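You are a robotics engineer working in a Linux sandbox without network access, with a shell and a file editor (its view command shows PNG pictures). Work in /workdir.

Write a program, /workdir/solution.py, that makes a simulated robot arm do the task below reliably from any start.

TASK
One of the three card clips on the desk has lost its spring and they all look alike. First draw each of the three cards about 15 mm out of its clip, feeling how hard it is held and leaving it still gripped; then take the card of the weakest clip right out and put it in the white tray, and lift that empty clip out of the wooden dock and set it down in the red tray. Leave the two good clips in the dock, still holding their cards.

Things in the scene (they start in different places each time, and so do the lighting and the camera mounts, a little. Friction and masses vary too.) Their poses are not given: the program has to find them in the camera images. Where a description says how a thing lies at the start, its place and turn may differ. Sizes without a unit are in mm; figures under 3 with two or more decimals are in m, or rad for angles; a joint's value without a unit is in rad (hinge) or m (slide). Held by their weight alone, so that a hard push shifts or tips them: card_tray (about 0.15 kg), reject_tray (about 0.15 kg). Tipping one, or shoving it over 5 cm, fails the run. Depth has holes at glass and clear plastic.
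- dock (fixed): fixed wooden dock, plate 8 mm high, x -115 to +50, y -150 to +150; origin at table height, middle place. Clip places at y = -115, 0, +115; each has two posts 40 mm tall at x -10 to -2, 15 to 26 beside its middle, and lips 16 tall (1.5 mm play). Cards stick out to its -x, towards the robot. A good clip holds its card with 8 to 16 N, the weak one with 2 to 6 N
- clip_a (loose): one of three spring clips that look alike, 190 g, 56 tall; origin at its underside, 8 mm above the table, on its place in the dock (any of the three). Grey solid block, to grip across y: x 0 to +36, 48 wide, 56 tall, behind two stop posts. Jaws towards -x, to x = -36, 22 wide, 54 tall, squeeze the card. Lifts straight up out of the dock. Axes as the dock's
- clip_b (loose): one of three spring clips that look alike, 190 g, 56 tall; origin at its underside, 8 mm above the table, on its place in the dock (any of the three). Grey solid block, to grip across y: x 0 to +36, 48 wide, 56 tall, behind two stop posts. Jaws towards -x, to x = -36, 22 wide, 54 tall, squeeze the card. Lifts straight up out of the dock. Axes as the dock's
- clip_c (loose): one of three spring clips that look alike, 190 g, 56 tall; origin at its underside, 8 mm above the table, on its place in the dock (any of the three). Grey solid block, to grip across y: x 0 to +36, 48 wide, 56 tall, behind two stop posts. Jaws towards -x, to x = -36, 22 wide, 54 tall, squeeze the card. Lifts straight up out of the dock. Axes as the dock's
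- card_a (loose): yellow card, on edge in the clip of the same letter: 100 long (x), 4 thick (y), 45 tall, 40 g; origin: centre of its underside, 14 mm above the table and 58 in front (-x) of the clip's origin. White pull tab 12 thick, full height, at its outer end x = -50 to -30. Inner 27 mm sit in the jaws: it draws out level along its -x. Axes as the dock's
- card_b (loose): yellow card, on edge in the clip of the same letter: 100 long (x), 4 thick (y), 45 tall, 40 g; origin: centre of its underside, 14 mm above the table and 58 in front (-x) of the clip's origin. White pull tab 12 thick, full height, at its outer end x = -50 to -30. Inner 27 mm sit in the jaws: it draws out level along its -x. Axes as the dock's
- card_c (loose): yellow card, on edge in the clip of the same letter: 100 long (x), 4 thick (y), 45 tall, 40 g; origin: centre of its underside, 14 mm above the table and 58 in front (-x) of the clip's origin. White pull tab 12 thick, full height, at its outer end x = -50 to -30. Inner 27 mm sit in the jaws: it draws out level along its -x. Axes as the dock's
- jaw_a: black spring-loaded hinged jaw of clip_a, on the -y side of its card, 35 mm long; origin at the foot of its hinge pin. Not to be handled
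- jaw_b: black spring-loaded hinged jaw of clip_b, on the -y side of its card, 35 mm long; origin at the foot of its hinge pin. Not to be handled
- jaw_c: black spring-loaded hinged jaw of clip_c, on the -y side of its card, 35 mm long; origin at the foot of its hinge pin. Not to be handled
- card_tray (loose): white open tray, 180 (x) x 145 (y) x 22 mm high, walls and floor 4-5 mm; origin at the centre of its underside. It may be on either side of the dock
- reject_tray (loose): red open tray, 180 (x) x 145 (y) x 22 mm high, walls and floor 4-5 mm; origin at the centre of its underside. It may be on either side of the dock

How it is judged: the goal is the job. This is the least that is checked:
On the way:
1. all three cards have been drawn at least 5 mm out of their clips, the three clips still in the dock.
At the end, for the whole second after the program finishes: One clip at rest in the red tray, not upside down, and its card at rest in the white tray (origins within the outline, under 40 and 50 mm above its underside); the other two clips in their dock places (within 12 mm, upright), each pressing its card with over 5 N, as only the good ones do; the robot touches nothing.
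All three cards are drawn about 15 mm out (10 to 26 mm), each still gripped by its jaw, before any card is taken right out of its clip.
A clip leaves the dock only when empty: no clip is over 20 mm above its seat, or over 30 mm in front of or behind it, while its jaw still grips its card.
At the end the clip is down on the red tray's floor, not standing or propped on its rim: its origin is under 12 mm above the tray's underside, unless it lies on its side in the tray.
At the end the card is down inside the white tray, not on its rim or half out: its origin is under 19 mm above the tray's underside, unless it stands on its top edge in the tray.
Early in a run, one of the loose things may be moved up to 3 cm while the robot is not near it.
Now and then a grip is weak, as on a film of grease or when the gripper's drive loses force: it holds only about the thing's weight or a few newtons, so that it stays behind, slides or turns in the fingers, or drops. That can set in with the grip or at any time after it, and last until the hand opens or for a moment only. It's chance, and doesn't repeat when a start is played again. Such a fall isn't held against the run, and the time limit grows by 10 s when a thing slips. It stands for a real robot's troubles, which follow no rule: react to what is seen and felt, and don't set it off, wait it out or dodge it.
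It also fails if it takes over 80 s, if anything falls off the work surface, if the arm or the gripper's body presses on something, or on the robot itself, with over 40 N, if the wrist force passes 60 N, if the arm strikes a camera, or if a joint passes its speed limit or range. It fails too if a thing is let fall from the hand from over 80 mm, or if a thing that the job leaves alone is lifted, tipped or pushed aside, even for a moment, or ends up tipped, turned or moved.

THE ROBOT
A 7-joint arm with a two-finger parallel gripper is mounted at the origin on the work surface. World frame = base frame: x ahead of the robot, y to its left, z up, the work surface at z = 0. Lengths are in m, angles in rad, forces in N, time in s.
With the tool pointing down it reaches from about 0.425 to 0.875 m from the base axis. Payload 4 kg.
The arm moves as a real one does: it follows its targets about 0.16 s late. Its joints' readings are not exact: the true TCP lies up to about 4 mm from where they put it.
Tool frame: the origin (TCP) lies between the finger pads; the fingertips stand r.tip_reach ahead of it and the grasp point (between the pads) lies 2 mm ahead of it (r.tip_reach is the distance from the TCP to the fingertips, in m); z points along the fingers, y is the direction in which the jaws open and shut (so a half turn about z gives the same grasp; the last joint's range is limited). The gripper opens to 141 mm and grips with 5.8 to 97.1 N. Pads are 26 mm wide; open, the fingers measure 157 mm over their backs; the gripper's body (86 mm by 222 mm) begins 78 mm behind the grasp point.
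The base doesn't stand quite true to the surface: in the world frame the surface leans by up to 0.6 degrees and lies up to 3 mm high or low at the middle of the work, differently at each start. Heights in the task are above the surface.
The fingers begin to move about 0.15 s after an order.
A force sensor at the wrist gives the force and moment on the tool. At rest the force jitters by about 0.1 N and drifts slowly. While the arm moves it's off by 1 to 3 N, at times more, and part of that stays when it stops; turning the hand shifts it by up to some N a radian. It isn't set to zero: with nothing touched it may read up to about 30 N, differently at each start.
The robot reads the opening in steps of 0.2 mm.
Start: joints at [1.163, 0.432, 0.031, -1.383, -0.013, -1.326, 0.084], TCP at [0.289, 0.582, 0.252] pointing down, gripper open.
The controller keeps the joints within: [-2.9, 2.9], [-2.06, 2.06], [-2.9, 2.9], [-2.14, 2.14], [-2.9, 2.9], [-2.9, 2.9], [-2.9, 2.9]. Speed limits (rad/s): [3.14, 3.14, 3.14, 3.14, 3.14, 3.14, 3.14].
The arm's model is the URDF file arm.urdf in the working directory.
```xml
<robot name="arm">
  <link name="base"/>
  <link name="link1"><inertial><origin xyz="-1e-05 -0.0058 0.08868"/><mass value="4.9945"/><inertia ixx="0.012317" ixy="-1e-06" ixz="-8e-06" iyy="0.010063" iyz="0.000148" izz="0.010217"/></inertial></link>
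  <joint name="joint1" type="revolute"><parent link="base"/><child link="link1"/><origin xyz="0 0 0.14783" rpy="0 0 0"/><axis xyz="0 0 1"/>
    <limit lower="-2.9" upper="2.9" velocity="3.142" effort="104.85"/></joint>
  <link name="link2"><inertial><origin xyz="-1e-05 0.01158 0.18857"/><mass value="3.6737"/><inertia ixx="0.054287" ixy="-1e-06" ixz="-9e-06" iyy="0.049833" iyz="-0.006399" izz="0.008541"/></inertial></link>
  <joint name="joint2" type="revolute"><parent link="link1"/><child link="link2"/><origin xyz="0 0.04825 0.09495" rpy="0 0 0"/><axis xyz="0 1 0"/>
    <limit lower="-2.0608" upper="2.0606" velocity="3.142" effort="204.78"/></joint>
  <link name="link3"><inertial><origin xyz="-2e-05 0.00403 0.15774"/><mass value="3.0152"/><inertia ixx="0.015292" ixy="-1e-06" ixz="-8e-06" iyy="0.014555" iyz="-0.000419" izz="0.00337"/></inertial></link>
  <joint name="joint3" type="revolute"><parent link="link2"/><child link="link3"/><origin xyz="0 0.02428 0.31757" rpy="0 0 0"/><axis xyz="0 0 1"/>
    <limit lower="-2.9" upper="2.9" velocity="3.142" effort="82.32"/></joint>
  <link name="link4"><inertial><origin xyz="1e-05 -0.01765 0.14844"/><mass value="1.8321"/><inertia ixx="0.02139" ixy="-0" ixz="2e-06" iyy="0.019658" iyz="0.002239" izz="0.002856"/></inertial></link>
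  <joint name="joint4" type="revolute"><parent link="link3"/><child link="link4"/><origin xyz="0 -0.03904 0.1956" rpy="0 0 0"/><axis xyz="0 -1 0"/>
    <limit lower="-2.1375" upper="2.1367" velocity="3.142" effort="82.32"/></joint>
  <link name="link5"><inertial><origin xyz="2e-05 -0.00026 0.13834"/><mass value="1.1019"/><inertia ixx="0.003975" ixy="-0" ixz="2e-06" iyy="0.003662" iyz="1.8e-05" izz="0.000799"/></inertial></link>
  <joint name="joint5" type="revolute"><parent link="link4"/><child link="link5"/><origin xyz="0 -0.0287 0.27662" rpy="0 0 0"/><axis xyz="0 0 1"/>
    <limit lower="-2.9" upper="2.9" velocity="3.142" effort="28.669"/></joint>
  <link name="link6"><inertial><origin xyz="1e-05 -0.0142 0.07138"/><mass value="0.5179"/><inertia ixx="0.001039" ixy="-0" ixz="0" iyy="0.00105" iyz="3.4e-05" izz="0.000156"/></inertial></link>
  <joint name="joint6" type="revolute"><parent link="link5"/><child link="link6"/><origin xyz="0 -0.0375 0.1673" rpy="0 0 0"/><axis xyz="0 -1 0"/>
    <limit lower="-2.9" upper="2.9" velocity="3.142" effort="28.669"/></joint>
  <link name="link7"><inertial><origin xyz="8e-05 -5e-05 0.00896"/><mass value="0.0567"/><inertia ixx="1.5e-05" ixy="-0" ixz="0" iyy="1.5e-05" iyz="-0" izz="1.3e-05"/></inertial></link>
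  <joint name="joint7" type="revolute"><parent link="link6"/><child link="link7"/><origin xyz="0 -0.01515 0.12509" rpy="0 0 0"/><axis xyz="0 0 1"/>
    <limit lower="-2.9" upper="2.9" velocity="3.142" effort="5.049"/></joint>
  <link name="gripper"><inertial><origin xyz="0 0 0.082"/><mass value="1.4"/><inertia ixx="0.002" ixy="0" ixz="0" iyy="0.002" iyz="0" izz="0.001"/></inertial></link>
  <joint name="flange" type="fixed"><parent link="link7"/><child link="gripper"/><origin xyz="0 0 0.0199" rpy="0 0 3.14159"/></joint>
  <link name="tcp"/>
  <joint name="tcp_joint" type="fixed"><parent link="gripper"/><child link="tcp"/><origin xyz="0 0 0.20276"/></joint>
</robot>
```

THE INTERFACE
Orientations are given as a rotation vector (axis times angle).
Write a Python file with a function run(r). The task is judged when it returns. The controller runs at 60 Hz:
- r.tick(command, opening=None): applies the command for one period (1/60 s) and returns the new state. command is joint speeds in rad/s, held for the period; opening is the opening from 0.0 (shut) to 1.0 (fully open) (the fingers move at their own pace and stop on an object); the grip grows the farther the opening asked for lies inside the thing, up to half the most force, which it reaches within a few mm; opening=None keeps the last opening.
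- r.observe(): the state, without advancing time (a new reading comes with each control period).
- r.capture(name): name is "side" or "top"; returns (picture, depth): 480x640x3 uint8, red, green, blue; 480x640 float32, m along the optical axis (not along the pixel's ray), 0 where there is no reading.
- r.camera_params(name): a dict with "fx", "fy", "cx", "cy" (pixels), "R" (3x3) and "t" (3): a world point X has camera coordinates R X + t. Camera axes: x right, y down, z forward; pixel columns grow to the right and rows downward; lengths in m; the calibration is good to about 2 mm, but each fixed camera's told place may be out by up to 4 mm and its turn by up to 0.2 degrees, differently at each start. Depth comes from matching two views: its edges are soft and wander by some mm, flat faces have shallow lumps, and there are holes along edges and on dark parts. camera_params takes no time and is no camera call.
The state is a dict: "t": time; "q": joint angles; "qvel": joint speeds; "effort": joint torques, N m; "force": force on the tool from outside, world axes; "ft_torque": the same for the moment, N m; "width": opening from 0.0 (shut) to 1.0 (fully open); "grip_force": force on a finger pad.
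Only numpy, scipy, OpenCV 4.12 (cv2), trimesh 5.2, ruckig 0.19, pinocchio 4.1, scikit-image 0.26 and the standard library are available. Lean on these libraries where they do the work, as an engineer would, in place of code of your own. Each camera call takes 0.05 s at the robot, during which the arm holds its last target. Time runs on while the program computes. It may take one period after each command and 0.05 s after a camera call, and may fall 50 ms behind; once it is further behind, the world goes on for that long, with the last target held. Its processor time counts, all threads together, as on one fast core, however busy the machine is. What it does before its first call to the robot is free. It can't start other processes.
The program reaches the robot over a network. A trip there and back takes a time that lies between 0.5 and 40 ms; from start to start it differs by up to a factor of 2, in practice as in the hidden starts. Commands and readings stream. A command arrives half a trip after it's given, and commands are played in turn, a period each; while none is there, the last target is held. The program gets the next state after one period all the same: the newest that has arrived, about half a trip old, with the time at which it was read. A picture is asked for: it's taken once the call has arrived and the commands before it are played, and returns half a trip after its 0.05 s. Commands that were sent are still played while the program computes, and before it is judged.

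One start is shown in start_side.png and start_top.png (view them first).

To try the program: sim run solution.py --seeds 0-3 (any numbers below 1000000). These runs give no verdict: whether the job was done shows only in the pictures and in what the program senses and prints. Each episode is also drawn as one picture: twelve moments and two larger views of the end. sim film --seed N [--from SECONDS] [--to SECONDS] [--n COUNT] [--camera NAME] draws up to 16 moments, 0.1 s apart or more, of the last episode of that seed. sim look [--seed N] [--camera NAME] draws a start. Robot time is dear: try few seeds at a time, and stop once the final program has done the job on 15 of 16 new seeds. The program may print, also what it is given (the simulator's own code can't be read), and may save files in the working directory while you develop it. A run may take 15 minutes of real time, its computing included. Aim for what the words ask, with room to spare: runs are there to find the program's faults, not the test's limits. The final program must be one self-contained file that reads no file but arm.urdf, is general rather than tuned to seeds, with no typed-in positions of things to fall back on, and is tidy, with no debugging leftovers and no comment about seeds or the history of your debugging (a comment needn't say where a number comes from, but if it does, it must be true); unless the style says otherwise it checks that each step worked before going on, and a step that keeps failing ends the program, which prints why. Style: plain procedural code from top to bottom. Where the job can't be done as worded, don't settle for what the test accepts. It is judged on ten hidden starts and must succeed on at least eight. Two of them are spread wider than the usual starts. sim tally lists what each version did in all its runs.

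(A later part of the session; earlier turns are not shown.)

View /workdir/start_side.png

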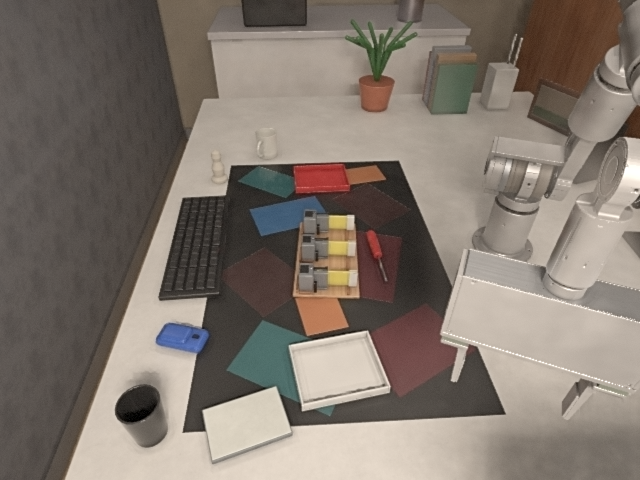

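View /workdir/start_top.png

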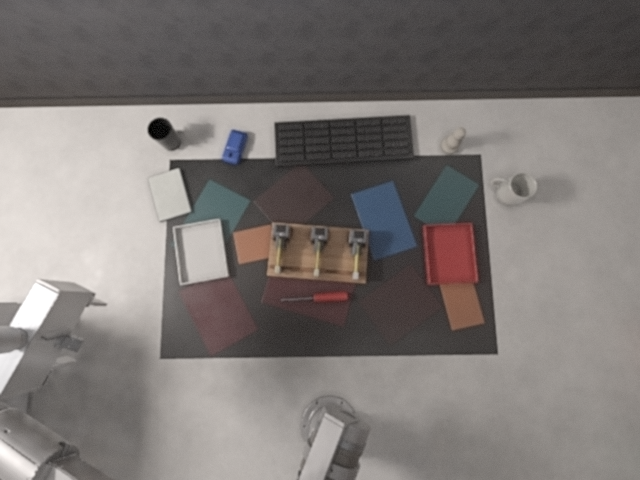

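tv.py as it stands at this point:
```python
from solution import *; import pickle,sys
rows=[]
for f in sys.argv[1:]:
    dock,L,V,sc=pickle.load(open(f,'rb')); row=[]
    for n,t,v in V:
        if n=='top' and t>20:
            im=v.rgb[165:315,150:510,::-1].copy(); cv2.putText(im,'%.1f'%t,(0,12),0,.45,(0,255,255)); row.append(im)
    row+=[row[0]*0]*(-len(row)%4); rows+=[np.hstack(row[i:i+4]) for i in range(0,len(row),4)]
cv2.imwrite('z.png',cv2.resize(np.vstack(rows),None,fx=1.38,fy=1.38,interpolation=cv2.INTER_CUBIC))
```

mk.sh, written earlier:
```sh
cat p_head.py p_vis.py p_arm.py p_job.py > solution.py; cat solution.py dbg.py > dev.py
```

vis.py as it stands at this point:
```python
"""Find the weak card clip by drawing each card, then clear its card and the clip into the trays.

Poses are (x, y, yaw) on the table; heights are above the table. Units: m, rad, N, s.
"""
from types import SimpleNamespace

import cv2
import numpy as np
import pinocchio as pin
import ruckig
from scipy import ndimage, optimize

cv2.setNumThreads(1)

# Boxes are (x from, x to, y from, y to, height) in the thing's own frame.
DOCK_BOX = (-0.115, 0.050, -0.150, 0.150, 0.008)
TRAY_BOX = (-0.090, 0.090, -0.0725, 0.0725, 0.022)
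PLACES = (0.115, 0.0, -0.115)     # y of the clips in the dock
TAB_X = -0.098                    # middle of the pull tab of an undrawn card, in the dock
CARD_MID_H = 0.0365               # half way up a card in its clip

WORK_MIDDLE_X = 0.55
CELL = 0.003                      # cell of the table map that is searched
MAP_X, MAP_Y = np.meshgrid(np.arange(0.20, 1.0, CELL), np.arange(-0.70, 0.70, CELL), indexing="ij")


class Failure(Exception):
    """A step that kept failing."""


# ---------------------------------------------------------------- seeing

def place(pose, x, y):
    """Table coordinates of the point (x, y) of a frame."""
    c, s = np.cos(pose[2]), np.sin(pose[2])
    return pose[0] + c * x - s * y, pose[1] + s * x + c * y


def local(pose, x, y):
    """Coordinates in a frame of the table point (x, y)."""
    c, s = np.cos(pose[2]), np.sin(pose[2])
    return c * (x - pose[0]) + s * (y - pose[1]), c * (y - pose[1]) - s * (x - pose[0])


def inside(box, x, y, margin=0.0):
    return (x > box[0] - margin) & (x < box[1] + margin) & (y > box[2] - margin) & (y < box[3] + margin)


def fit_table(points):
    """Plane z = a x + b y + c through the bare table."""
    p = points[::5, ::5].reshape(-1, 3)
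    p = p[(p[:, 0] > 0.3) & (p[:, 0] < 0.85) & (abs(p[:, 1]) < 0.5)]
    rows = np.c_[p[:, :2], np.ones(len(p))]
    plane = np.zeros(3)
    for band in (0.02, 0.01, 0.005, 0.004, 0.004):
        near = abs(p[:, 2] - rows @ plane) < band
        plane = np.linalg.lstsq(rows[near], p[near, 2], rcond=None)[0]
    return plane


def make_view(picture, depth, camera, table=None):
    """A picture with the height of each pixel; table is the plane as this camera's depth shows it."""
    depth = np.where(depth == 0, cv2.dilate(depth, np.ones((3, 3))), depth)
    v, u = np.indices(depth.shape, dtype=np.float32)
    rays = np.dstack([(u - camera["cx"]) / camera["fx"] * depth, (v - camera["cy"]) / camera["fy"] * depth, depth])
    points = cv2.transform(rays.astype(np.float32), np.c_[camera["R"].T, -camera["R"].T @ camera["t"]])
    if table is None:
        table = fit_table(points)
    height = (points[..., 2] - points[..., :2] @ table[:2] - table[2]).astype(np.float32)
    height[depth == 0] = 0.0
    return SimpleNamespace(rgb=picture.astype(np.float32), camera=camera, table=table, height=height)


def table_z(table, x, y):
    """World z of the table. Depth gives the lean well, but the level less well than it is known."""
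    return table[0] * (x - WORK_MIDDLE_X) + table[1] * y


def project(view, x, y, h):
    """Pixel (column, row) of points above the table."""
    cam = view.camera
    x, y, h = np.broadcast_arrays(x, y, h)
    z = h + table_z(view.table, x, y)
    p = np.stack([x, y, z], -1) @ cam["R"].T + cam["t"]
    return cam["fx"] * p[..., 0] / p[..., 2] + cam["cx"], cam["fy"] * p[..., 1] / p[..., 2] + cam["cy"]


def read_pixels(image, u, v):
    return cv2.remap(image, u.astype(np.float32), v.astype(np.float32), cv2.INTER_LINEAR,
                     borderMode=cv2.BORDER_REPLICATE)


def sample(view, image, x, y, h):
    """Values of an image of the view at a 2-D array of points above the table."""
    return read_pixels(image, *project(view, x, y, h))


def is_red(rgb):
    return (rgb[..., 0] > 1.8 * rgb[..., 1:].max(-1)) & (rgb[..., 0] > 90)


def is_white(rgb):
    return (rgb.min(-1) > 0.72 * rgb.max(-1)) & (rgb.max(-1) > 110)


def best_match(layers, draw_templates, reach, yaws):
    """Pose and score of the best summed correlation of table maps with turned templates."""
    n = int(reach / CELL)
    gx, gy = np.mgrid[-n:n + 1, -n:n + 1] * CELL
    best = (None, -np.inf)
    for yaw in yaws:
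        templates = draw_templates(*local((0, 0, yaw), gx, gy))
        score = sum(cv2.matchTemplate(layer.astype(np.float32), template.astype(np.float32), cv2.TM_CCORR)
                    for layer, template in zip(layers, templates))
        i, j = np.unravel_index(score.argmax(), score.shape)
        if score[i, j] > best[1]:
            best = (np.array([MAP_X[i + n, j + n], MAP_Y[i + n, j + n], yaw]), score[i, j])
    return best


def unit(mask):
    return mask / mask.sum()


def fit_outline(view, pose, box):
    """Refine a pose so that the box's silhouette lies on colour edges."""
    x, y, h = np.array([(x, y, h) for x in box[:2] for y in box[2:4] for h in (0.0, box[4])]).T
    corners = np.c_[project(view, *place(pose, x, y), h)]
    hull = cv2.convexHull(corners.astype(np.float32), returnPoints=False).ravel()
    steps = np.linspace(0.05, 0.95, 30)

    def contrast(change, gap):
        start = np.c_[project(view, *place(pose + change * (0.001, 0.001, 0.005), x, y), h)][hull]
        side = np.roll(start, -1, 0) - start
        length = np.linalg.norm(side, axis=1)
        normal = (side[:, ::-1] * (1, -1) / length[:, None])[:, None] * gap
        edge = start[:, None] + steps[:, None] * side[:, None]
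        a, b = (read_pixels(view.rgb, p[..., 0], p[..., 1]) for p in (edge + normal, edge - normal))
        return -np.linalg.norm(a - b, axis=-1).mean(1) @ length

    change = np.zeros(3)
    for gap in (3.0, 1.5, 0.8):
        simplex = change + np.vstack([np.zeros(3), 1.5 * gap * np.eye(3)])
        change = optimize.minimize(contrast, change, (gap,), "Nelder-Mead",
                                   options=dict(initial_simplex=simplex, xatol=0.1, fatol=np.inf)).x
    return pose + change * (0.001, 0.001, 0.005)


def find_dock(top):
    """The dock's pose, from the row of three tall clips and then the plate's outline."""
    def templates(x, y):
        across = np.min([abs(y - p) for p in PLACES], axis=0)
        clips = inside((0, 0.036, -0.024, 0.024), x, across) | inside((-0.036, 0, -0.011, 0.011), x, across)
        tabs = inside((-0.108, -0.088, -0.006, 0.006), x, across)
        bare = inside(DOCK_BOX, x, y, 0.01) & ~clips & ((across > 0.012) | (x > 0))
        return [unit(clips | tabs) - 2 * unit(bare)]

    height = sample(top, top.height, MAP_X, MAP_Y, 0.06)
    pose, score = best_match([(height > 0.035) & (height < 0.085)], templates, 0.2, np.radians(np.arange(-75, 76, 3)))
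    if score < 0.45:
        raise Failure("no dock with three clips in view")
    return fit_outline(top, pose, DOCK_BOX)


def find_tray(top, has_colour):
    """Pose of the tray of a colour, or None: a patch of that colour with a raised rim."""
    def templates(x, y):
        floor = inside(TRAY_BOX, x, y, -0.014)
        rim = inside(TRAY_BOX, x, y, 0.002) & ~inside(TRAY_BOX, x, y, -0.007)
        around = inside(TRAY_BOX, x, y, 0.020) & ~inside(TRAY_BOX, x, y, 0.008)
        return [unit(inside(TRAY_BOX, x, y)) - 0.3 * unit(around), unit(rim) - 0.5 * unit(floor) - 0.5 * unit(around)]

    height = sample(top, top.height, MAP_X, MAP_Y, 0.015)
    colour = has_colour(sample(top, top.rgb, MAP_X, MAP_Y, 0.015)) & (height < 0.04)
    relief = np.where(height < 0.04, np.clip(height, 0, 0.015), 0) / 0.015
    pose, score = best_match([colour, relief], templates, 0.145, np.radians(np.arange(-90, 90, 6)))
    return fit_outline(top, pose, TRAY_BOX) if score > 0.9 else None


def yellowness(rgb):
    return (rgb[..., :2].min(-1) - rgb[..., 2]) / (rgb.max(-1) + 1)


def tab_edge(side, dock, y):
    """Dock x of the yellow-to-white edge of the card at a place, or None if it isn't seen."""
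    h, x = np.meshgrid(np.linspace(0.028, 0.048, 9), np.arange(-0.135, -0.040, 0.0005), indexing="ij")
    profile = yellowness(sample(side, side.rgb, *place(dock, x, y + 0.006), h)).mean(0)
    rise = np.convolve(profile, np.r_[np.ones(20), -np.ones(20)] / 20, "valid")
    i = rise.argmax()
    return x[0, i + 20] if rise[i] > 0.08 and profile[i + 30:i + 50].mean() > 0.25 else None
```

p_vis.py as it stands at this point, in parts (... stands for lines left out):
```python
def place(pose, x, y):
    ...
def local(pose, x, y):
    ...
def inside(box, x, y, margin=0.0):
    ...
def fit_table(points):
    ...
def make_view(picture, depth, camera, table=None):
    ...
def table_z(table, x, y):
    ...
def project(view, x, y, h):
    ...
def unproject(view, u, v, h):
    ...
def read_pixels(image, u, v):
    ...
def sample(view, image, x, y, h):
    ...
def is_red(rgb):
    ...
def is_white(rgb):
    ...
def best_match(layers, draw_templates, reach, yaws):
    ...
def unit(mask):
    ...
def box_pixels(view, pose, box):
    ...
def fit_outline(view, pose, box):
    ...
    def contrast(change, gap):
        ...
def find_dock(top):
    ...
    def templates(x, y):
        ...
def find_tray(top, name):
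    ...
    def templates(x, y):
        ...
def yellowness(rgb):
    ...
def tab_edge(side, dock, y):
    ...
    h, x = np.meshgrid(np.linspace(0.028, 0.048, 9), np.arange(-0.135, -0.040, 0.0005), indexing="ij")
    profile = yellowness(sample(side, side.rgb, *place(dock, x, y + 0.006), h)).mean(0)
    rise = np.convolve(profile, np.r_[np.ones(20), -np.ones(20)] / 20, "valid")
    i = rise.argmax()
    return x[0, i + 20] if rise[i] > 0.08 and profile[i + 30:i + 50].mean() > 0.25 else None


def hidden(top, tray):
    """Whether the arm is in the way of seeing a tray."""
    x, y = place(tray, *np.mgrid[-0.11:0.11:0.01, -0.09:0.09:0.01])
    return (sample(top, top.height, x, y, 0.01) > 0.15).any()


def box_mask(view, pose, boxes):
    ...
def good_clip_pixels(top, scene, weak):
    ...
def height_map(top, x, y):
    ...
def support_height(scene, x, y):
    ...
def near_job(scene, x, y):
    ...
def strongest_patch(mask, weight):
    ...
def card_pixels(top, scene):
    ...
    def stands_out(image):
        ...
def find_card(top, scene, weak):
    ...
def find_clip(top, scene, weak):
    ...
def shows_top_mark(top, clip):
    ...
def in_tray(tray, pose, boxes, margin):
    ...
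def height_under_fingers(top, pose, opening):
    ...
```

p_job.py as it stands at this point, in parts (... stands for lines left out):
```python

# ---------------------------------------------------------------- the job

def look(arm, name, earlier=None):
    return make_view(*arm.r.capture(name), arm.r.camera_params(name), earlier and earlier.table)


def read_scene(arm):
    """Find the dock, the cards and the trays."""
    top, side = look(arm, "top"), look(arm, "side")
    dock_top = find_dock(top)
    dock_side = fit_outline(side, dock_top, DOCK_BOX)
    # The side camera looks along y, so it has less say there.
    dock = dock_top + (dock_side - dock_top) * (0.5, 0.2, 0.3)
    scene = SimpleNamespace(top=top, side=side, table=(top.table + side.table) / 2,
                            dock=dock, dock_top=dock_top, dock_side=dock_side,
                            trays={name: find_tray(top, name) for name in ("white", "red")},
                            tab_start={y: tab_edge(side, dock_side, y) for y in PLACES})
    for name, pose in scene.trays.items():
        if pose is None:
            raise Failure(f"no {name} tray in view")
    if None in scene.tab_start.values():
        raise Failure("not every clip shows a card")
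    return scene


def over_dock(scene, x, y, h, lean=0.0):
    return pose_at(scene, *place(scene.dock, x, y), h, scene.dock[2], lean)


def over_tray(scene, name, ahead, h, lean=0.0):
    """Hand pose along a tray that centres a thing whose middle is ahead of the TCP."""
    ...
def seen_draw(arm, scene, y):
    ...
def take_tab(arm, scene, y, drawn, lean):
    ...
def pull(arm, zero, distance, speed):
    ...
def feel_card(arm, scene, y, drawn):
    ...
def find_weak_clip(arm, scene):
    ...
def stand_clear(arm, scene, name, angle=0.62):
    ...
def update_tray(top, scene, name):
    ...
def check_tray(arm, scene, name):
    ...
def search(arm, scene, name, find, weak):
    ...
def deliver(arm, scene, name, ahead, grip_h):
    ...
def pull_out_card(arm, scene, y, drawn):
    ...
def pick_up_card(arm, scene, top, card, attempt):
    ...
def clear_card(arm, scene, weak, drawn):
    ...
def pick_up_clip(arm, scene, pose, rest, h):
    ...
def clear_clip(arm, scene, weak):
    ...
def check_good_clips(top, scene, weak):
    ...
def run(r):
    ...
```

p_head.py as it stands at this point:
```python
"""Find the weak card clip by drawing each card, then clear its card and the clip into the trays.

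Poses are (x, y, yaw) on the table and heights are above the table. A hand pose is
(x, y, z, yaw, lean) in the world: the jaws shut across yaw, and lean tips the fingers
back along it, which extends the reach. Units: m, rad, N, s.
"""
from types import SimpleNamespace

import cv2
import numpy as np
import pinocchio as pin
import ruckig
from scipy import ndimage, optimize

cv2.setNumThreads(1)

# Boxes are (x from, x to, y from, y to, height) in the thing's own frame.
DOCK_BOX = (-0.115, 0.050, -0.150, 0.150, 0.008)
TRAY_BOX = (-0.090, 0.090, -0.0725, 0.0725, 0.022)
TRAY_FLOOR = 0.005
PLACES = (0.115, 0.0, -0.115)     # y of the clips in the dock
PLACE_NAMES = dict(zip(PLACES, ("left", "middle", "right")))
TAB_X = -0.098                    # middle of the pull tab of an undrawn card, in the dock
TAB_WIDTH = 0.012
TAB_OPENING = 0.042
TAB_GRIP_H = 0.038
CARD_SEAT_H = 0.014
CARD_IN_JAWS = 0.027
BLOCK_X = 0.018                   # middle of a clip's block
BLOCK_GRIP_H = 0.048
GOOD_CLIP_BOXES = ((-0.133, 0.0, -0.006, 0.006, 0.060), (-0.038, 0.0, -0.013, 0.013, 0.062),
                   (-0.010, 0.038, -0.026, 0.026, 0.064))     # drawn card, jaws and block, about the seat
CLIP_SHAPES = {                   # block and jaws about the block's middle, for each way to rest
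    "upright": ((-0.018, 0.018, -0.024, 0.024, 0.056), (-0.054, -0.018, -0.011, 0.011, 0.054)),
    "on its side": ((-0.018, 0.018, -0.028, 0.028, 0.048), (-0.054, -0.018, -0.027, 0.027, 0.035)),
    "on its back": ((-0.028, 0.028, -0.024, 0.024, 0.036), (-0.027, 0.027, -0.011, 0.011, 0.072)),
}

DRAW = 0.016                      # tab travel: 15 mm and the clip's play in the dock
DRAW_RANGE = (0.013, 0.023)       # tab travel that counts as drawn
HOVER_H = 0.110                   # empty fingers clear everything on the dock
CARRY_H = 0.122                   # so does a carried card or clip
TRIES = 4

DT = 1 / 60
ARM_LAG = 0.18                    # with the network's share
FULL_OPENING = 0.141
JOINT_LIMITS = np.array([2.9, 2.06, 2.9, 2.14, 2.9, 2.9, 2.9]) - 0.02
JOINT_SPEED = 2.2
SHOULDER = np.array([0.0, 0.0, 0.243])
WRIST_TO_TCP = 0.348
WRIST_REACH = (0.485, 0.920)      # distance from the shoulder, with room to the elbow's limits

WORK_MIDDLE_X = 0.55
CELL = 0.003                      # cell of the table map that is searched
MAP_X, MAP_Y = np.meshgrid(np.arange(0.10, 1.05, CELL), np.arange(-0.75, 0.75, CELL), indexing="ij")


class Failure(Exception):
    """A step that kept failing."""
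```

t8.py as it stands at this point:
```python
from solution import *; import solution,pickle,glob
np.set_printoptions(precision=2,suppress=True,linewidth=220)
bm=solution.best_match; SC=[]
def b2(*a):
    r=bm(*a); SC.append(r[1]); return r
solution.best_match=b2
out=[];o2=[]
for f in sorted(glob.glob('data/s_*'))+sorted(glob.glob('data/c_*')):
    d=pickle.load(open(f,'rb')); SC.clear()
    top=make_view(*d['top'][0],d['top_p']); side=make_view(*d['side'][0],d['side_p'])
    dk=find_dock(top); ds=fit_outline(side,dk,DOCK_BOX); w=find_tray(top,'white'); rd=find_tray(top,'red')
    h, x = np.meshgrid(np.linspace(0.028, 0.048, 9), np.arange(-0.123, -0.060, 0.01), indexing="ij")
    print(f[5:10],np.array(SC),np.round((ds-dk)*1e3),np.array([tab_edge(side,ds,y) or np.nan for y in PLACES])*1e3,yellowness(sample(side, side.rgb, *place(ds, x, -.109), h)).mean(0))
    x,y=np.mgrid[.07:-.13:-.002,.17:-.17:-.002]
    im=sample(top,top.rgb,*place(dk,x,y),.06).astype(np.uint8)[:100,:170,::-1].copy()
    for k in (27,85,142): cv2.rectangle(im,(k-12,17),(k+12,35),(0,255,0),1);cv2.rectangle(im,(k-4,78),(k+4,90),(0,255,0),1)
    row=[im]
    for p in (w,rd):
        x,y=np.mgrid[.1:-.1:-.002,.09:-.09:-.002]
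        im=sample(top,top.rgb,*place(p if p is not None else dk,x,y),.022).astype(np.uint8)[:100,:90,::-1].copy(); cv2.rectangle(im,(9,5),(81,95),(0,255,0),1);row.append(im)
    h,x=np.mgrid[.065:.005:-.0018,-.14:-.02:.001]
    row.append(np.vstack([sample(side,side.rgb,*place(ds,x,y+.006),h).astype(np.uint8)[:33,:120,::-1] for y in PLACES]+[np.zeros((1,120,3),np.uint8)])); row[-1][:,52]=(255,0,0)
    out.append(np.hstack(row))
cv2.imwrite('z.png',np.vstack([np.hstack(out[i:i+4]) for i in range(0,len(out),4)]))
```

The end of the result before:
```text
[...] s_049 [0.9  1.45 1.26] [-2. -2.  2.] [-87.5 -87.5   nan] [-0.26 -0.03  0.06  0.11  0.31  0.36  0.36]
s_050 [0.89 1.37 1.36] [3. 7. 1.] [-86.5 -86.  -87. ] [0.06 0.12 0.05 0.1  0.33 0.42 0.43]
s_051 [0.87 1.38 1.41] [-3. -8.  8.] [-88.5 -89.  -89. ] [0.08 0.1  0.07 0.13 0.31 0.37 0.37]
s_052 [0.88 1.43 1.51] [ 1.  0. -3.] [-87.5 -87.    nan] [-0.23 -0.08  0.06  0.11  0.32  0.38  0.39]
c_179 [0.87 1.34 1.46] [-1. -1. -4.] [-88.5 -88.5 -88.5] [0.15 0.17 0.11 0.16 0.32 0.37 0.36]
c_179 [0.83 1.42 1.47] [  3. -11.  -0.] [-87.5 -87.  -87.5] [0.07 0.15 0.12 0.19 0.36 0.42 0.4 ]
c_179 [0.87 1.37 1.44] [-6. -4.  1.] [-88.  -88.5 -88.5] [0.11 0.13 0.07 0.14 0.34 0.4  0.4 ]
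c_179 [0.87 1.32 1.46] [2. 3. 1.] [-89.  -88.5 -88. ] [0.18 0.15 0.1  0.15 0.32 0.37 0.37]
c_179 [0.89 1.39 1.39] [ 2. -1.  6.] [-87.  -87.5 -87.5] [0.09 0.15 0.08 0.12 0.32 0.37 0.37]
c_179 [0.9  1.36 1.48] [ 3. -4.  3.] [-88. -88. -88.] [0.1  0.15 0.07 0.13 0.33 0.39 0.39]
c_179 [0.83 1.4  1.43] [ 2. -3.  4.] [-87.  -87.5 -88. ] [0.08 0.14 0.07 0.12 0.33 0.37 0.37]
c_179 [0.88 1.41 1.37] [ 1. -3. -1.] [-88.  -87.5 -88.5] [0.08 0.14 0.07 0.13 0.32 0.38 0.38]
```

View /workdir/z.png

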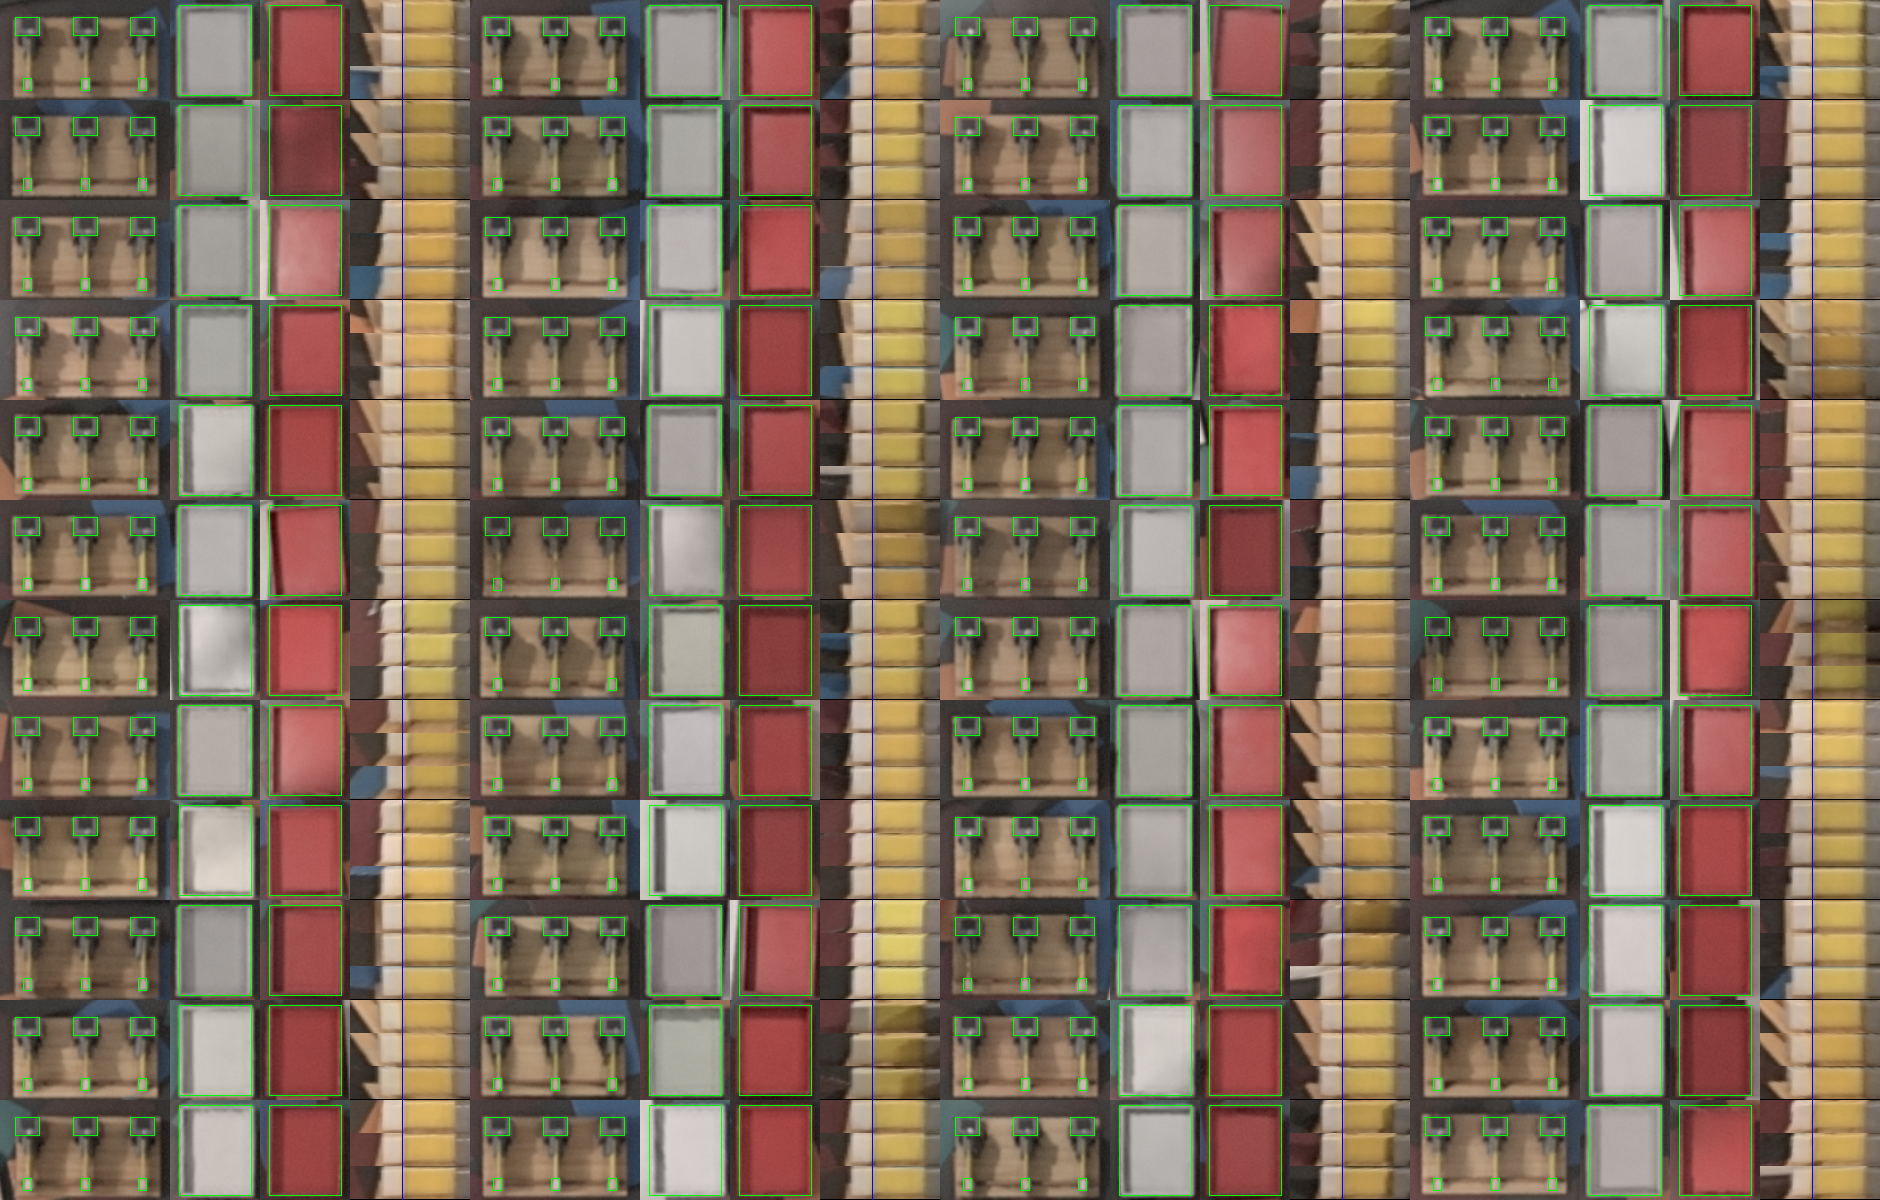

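```bash
cd /workdir; python - <<'E'
s=open('p_vis.py').read()
a=s.index('def tab_edge'); b=s.index('def hidden')
s=s[:a]+'''def tab_edge(side, dock, y):
    """Dock x of the white-to-yellow edge of the card at a place, or None if it isn't seen."""
    h, x = np.meshgrid(np.linspace(0.028, 0.048, 9), np.arange(-0.135, -0.050, 0.0005), indexing="ij")
    profile = np.maximum(yellowness(sample(side, side.rgb, *place(dock, x, y + 0.006), h)), 0.1).mean(0)
    means = np.convolve(profile, np.ones(20) / 20, "valid")
    tab, card, further = means[:-40], means[20:-20], means[40:]
    rise = np.where(further > 0.26, card - tab, 0.0)
    return x[0, rise.argmax() + 20] if rise.max() > 0.08 else None


'''+s[b:]
s=s.replace('''def fit_outline(view, pose, box):
    """Refine a pose so that the box's silhouette lies on colour edges."""''','''def fit_outline(view, image, pose, box):
    """Refine a pose so that the box's silhouette lies on edges in an image of the view."""''')
s=s.replace("read_pixels(view.rgb, p[","read_pixels(image, p[").replace("np.linalg.norm(a - b, axis=-1)","np.linalg.norm(np.atleast_3d(a - b), axis=-1)")
s=s.replace("fit_outline(top, pose, DOCK_BOX)","fit_outline(top, top.rgb, pose, DOCK_BOX)")
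s=s.replace("    return fit_outline(top, pose, TRAY_BOX) if score > 0.9 else None","""    image = top.rgb if name == "white" else top.rgb @ np.float32((1, -2, 1))
    return fit_outline(top, image, pose, TRAY_BOX) if score > 0.9 else None""")
open('p_vis.py','w').write(s)
s=open('p_job.py').read()
a=s.index('def read_scene'); b=s.index('def over_dock')
s=s[:a]+'''def read_scene(arm):
    """Find the dock, the cards and the trays. The cameras disagree a little, so each has its own dock."""
    top, side = look(arm, "top"), look(arm, "side")
    dock_top = find_dock(top)
    dock_side = fit_outline(side, side.rgb, dock_top, DOCK_BOX)
    tab_start = {y: tab_edge(side, dock_side, y) for y in PLACES}
    if None in tab_start.values():
        raise Failure("not every clip shows a card")
    trays = {name: find_tray(top, name) for name in ("white", "red")}
    for name, pose in trays.items():
        if pose is None:
            raise Failure(f"no {name} tray in view")
    # The side camera places the tabs well along x; it looks along y, so it has less say there.
    by_side = np.r_[place(dock_side, np.median(list(tab_start.values())) - TAB_EDGE_X, 0.0), dock_side[2]]
    dock = dock_top + (by_side - dock_top) * (0.5, 0.15, 0.3)
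    return SimpleNamespace(top=top, side=side, table=(top.table + side.table) / 2, trays=trays,
                           dock=dock, dock_top=dock_top, dock_side=dock_side, tab_start=tab_start)


'''+s[b:]
open('p_job.py','w').write(s)
s=open('p_head.py').read()
s=s.replace("TAB_WIDTH =","TAB_EDGE_X = -0.088               # where that tab meets the yellow\nTAB_WIDTH =")
open('p_head.py','w').write(s)
E
sh mk.sh; sed -i 's/fit_outline(side,dk/fit_outline(side,side.rgb,dk/' t8.py; python t8.py | cut -c1-62 | paste - -; cat > ev.py <<'E'
import pickle,glob,numpy as np
n=0
for f in sorted(glob.glob('data/r_*')):
    try: L=pickle.load(open(f,'rb'))[1]
    except Exception: continue
    t0=None
    for a,b in zip(L,L[3:]):
        if t0 is None and a['grip_force']>40 and a['width']>.02 and b['grip_force']>40: t0=a['t'];n+=1;fl=0
        elif t0 and a['grip_force']<1: t0=None
        elif t0 and not fl and 1.5<a['grip_force']<25 and 1.5<b['grip_force']<25: fl=1; print(f[-11:],'after %.2f'%(a['t']-t0),round(b['grip_force'],1),round(a['width']*141),a['stack'][:4])
print(n,'grips')
E
python ev.py; python tv.py data/r_1799218570592.pkl data/r_1799218554798.pkl; cp z.png z2.png; python t8.py >/dev/null;  sim film --seed 18 --from 43 --to 46 --n 12
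```

View /workdir/z2.png

```text
s_013 [0.84 1.43 1.37] [-5. -6.  1.] [-87.  -87.  -87.5] [-0.2	s_014 [0.88 1.39 1.41] [ 4. -8.  1.] [-87.  -88.  -88.5] [-0.1
s_015 [0.85 1.45 1.31] [-1. -2. -2.] [-86.5 -87.5 -87.5] [0.07	s_016 [0.89 1.39 1.38] [ 5. -8.  3.] [-87.5 -87.5 -87.5] [-0.2
s_017 [0.86 1.35 1.27] [  4. -13.   0.] [-87.5 -89.  -88. ] [0	s_018 [0.88 1.4  1.3 ] [-1. -0.  3.] [-88. -88. -88.] [0.1  0.
s_019 [0.87 1.47 1.27] [ 2. -8. -1.] [-86.5 -87.5 -87.5] [0.07	s_020 [0.88 1.33 1.38] [ 3. -4.  1.] [-87.5 -87.5 -87.5] [0.07
s_021 [0.9  1.37 1.31] [-7. -7. -0.] [-87.  -87.5 -88. ] [-0.4	s_022 [0.88 1.45 1.41] [-0. -2.  2.] [-87.  -86.5 -87.5] [-0.2
s_023 [0.88 1.46 1.29] [-1. -5.  5.] [-87.5 -88.  -87.5] [0.15	s_024 [0.89 1.5  1.4 ] [  5. -16.   1.] [-88.  -87.5 -88.5] [-
s_025 [0.87 1.41 1.39] [ 1. -2. -4.] [-87.5 -88.  -87.5] [0.15	s_026 [0.89 1.17 1.46] [7. 1. 6.] [-87. -87. -87.] [-0.37 -0.1
s_027 [0.86 1.4  1.37] [-7. -0.  4.] [-87.5 -87.5 -88. ] [0.07	s_028 [0.87 1.31 1.46] [ 1. -7. -3.] [-88.5 -88.  -89. ] [0.18
s_029 [0.86 1.3  1.42] [-3. -2. -7.] [-87.5 -87.5 -87.5] [0.16	s_030 [0.88 1.41 1.36] [ 7. -7.  4.] [-88.  -87.5 -88. ] [0.09
s_031 [0.86 1.47 1.48] [-9. -9.  2.] [-87.5 -88.  -88.5] [-0.3	s_032 [0.88 1.42 1.48] [  1. -11.   2.] [-87.  -87.5 -88. ] [0
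s_033 [0.86 1.45 1.43] [-2.  0.  5.] [-87.  -87.5 -87.5] [0.11	s_034 [0.85 1.31 1.43] [-3.  0. -5.] [-86.5 -87.  -87. ] [0.12
s_035 [0.87 1.34 1.45] [-3. -2. -1.] [-87.  -87.5 -87.5] [0.07	s_036 [0.86 1.34 1.38] [-0. -6.  2.] [-87.5 -88.5 -88. ] [0.13
s_037 [0.86 1.4  1.45] [-0. -2. -4.] [-87.5 -87.5 -87. ] [0.08	s_038 [0.88 1.3  1.35] [-3. -2. -2.] [-88. -88. -89.] [-0.36 -
s_039 [0.89 1.43 1.42] [ 1. -6.  3.] [-87.5 -88.  -88.5] [0.09	s_040 [0.85 1.51 1.47] [ 5. 10. -3.] [-86.5 -86.5 -86. ] [0.09
s_041 [0.87 1.44 1.36] [-2. -2.  6.] [-80.5 -82.  -82.5] [-0.3	s_042 [0.87 1.32 1.46] [-0. -5. -2.] [-87. -87. -87.] [0.05 0.
s_043 [0.86 1.48 1.38] [-1. -9. -5.] [-88.  -88.5 -88.5] [0.14	s_044 [0.86 1.43 1.38] [-1. -6.  1.] [-88. -88. -88.] [-0.    
s_045 [0.9  1.34 1.4 ] [-4.  1.  1.] [-88.5 -88.5 -87.5] [0.02	s_046 [0.87 1.2  1.44] [ 1. -1.  1.] [-87. -87. -87.] [0.1  0.
s_047 [0.88 1.51 1.39] [-7. -1.  2.] [-86.5 -87.  -87.5] [-0.1	s_048 [0.89 1.45 1.41] [-2.  2.  9.] [-87.  -88.  -87.5] [0.07
s_049 [0.9  1.45 1.26] [-2. -2.  2.] [-87. -87. -87.] [-0.26 -	s_050 [0.89 1.37 1.36] [3. 7. 1.] [-86.  -85.5 -86.5] [0.06 0.
s_051 [0.87 1.38 1.41] [-3. -8.  8.] [-88.  -88.5 -88.5] [0.08	s_052 [0.88 1.43 1.51] [ 1.  0. -3.] [-87.  -86.5 -87. ] [-0.2
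c_179 [0.87 1.34 1.46] [-1. -1. -4.] [-88.5 -88.5 -88.5] [0.15	c_179 [0.83 1.42 1.47] [  3. -11.  -0.] [-87.5 -87.  -87.5] [0
c_179 [0.87 1.37 1.44] [-6. -4.  1.] [-87.5 -88.5 -88. ] [0.11	c_179 [0.87 1.32 1.46] [2. 3. 1.] [-88.5 -88.5 -88. ] [0.18 0.
c_179 [0.89 1.39 1.39] [ 2. -1.  6.] [-86.5 -87.  -87. ] [0.09	c_179 [0.9  1.36 1.48] [ 3. -4.  3.] [-87.5 -87.5 -87.5] [0.1 
c_179 [0.83 1.4  1.43] [ 2. -3.  4.] [-86.5 -87.  -87.5] [0.08	c_179 [0.88 1.41 1.37] [ 1. -3. -1.] [-88.  -87.5 -88. ] [0.08
7724549.pkl after 0.20 3.6 12 ['grip', 'take_tab', 'pull_out_card']
7736318.pkl after 0.62 9.6 12 ['pull', 'feel_card', 'find_weak_clip']
8068638.pkl after 0.20 3.3 12 ['grip', 'take_tab', 'feel_card', 'find_weak_clip']
8068638.pkl after 0.55 16.3 48 ['move', 'rise', 'deliver', 'pick_up_clip']
8085721.pkl after 0.47 4.1 12 ['pull', 'feel_card', 'find_weak_clip']
8085721.pkl after 0.22 3.8 12 ['grip', 'take_tab', 'feel_card', 'find_weak_clip']
8163528.pkl after 6.68 3.0 10 ['wait', 'release', 'deliver', 'pick_up_card']
8167306.pkl after 0.77 9.6 12 ['pull', 'feel_card', 'find_weak_clip']
8167306.pkl after 1.82 13.0 12 ['move', 'rise', 'deliver', 'pull_out_card']
8167306.pkl after 0.18 16.5 4 ['wait', 'grip', 'pick_up_card', 'clear_card']
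8174630.pkl after 0.38 3.5 12 ['wait', 'grip', 'take_tab', 'pull_out_card']
8174630.pkl after 5.80 3.1 45 ['wait', 'release', 'deliver', 'pick_up_card']
8554798.pkl after 7.08 2.3 49 ['wait', 'release', 'deliver', 'pick_up_clip']
8570592.pkl after 0.20 11.9 12 ['wait', 'shut', 'grip', 'take_tab']
8570592.pkl after 6.15 2.4 45 ['wait', 'release', 'deliver', 'pick_up_card']
8570592.pkl after 0.18 9.9 48 ['wait', 'shut', 'grip', 'pick_up_clip']
98 grips
picture: /workdir/pics/part_1_18.png
```

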